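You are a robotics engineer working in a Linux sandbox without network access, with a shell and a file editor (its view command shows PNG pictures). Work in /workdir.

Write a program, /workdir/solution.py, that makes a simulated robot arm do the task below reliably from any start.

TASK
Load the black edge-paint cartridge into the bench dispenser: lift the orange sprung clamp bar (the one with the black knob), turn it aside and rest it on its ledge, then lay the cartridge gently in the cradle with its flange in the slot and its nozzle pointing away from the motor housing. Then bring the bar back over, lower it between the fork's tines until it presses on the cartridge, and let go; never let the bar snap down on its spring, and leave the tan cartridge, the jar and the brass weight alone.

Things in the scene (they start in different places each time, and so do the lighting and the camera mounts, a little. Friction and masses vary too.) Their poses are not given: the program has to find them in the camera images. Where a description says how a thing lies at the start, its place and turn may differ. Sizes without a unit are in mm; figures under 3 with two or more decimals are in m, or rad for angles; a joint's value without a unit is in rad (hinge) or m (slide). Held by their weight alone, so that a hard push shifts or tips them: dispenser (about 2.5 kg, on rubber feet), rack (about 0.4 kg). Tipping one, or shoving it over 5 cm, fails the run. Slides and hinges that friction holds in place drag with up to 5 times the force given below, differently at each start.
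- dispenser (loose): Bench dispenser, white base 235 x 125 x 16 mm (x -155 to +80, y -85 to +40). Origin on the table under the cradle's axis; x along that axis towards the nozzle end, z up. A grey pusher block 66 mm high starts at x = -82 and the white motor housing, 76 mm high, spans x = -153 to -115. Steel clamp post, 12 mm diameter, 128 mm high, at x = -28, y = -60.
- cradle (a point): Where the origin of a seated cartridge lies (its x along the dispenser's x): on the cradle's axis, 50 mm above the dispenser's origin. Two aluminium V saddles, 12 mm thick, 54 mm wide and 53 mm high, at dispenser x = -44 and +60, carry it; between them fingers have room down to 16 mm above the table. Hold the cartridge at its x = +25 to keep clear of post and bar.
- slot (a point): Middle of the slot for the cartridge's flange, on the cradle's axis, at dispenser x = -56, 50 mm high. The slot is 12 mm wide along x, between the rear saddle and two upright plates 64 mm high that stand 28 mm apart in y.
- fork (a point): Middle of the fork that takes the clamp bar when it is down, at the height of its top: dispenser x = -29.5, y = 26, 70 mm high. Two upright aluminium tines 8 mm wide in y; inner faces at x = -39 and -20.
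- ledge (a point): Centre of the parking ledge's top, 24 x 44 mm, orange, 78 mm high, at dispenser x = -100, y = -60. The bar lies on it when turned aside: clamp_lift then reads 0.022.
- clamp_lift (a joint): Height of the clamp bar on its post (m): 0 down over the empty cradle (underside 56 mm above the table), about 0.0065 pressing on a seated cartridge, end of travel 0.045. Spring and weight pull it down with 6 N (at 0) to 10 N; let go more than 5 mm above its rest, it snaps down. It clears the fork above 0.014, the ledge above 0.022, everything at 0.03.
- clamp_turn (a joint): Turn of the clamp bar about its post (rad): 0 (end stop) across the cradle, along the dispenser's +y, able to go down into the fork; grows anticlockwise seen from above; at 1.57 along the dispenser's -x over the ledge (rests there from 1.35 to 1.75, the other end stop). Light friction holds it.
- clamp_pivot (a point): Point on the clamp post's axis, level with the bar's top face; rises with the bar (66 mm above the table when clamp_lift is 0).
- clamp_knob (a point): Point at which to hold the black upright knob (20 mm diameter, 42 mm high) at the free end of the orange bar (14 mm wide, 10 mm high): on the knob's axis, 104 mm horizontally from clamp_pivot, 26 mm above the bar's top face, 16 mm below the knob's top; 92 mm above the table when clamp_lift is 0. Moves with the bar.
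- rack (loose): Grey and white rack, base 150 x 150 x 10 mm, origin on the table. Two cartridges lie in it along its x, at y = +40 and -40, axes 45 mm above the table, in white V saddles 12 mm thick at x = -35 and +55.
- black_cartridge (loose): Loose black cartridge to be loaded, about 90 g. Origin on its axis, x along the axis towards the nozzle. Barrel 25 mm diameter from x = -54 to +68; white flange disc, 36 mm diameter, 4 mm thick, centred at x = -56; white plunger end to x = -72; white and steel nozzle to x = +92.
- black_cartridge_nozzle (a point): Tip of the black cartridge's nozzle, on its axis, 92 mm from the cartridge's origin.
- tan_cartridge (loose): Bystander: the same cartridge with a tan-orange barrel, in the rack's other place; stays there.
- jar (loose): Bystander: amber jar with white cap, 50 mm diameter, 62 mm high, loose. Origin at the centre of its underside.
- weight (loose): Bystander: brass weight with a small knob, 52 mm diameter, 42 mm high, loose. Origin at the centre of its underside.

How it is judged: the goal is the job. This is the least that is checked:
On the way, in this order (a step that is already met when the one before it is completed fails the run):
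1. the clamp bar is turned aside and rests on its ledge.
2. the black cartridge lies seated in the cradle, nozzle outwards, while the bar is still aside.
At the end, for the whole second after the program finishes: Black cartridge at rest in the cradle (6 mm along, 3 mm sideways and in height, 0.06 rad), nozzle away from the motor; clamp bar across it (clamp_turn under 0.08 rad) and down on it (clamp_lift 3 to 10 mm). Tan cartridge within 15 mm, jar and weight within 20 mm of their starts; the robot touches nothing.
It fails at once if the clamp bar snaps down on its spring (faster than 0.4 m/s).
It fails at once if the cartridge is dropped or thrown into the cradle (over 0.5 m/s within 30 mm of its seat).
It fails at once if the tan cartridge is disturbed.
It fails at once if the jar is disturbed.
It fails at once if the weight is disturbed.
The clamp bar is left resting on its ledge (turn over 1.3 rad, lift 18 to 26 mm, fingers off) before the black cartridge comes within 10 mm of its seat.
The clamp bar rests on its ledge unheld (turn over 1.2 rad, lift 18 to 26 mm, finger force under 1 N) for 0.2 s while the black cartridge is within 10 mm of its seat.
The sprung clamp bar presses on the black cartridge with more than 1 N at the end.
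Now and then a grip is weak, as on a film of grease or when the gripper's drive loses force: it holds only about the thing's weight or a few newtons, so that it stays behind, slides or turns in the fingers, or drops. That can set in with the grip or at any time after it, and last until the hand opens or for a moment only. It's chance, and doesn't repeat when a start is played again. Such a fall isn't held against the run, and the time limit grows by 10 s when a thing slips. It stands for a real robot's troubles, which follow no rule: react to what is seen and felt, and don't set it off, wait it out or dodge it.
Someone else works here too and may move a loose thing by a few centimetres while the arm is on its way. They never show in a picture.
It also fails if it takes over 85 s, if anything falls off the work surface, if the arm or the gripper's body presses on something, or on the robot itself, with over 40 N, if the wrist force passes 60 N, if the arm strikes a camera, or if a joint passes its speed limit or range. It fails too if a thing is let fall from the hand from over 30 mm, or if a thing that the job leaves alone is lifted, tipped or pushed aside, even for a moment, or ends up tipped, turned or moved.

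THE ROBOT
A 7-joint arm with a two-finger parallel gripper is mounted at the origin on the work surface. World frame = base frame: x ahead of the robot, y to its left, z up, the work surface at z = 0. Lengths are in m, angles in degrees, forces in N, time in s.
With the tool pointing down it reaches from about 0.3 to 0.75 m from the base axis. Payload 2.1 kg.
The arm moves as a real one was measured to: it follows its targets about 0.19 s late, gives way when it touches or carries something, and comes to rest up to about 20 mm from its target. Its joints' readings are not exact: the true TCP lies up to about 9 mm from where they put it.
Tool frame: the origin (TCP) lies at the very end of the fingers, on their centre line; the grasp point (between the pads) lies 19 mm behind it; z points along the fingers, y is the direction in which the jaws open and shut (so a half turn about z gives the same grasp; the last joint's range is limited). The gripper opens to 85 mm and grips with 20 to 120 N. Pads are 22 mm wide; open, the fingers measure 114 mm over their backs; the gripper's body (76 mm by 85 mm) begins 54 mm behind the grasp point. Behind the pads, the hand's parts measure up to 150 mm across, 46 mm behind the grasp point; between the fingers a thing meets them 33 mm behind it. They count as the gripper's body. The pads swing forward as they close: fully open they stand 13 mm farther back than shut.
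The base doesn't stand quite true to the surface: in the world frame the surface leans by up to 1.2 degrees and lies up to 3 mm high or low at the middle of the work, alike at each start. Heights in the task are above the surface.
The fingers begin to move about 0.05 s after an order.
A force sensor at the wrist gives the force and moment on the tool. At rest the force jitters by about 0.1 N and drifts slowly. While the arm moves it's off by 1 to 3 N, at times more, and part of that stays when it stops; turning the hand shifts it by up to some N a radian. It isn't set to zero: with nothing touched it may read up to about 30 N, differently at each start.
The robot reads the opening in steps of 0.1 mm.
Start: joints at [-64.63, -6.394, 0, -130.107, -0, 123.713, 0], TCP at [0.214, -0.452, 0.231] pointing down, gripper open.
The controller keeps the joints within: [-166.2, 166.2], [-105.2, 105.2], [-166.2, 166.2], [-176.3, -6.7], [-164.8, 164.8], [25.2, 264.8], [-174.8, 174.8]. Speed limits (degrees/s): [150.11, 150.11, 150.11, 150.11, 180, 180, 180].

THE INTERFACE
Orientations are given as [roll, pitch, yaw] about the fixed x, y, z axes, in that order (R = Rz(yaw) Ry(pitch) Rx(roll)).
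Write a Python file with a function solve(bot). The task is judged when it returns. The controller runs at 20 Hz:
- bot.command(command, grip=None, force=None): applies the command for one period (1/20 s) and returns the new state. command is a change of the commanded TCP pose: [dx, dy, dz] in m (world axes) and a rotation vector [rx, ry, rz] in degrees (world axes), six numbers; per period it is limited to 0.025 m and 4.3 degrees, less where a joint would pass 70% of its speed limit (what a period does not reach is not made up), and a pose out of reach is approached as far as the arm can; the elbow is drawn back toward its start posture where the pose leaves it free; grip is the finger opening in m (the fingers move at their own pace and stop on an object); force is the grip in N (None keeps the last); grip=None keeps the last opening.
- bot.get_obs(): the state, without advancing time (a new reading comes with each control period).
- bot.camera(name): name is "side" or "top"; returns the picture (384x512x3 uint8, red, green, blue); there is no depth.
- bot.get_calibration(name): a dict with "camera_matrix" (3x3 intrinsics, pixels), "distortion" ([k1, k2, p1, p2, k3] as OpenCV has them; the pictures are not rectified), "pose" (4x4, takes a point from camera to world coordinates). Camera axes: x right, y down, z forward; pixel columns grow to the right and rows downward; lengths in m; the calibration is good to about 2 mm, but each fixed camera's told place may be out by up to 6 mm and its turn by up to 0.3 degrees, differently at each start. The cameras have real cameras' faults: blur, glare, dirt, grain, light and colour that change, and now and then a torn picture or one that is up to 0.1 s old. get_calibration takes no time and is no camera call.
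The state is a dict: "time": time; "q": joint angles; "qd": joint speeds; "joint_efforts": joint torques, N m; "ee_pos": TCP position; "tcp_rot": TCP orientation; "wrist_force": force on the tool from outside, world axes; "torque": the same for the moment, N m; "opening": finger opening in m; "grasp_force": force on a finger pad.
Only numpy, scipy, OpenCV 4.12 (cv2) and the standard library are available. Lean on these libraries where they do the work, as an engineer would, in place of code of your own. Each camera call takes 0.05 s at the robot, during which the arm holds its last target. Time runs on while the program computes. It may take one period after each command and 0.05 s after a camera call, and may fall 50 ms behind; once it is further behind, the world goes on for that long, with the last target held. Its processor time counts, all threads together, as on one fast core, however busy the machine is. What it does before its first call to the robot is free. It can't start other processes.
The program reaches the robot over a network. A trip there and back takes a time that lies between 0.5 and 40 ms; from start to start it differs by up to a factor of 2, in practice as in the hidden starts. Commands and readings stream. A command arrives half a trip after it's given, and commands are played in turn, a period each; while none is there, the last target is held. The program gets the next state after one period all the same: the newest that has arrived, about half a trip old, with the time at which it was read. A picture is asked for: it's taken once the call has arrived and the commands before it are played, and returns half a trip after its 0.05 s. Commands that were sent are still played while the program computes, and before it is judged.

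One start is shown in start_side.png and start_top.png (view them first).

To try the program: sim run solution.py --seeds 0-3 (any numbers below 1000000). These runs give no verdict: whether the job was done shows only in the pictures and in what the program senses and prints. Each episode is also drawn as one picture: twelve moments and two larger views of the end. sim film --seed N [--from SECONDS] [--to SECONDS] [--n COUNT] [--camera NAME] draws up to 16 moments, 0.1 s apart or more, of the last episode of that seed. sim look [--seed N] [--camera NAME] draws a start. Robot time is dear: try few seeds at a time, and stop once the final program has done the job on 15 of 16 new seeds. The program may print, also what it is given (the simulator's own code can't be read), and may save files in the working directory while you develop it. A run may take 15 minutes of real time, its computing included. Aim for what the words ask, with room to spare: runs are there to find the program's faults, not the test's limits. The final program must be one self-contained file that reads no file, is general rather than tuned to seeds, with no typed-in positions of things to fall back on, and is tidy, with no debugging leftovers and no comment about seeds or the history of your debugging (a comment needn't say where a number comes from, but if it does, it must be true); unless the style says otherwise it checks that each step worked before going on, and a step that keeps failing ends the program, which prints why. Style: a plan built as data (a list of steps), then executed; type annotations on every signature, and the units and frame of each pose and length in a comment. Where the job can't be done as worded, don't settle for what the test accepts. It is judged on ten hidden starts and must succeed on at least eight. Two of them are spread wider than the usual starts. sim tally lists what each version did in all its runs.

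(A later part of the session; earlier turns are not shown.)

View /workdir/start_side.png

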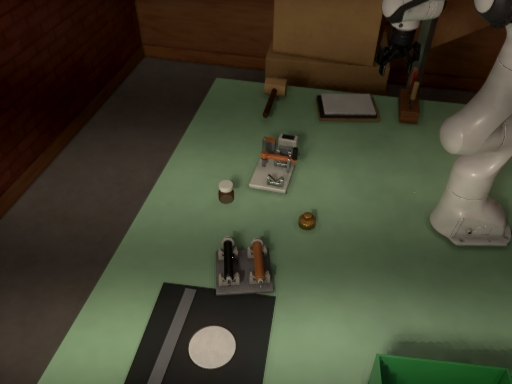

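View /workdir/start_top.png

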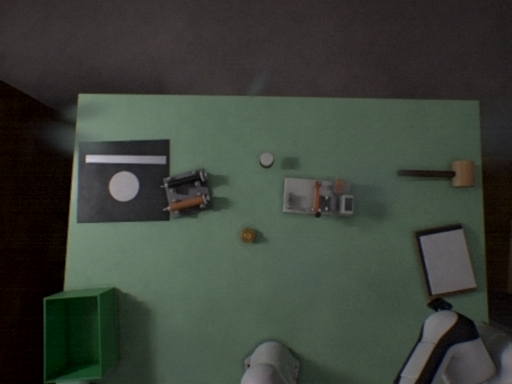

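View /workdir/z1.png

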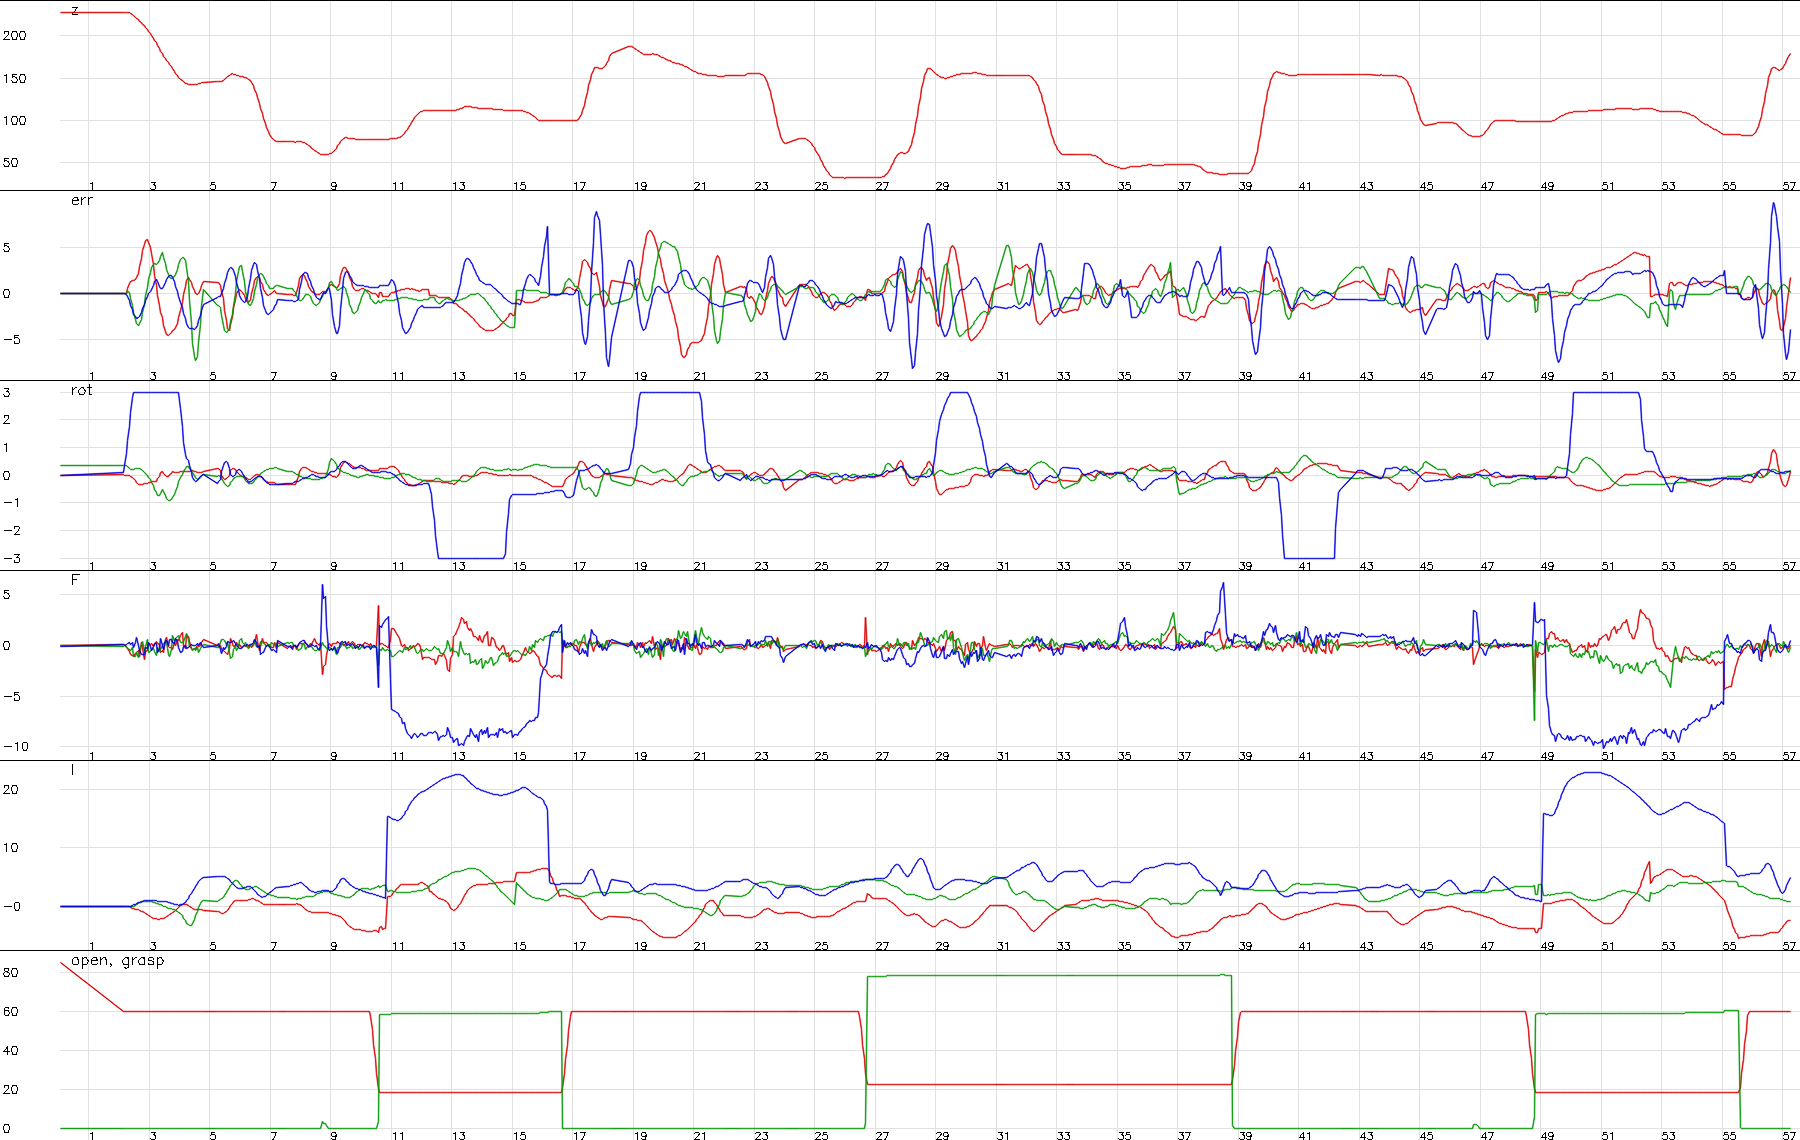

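View /workdir/pics/film_15_2.png

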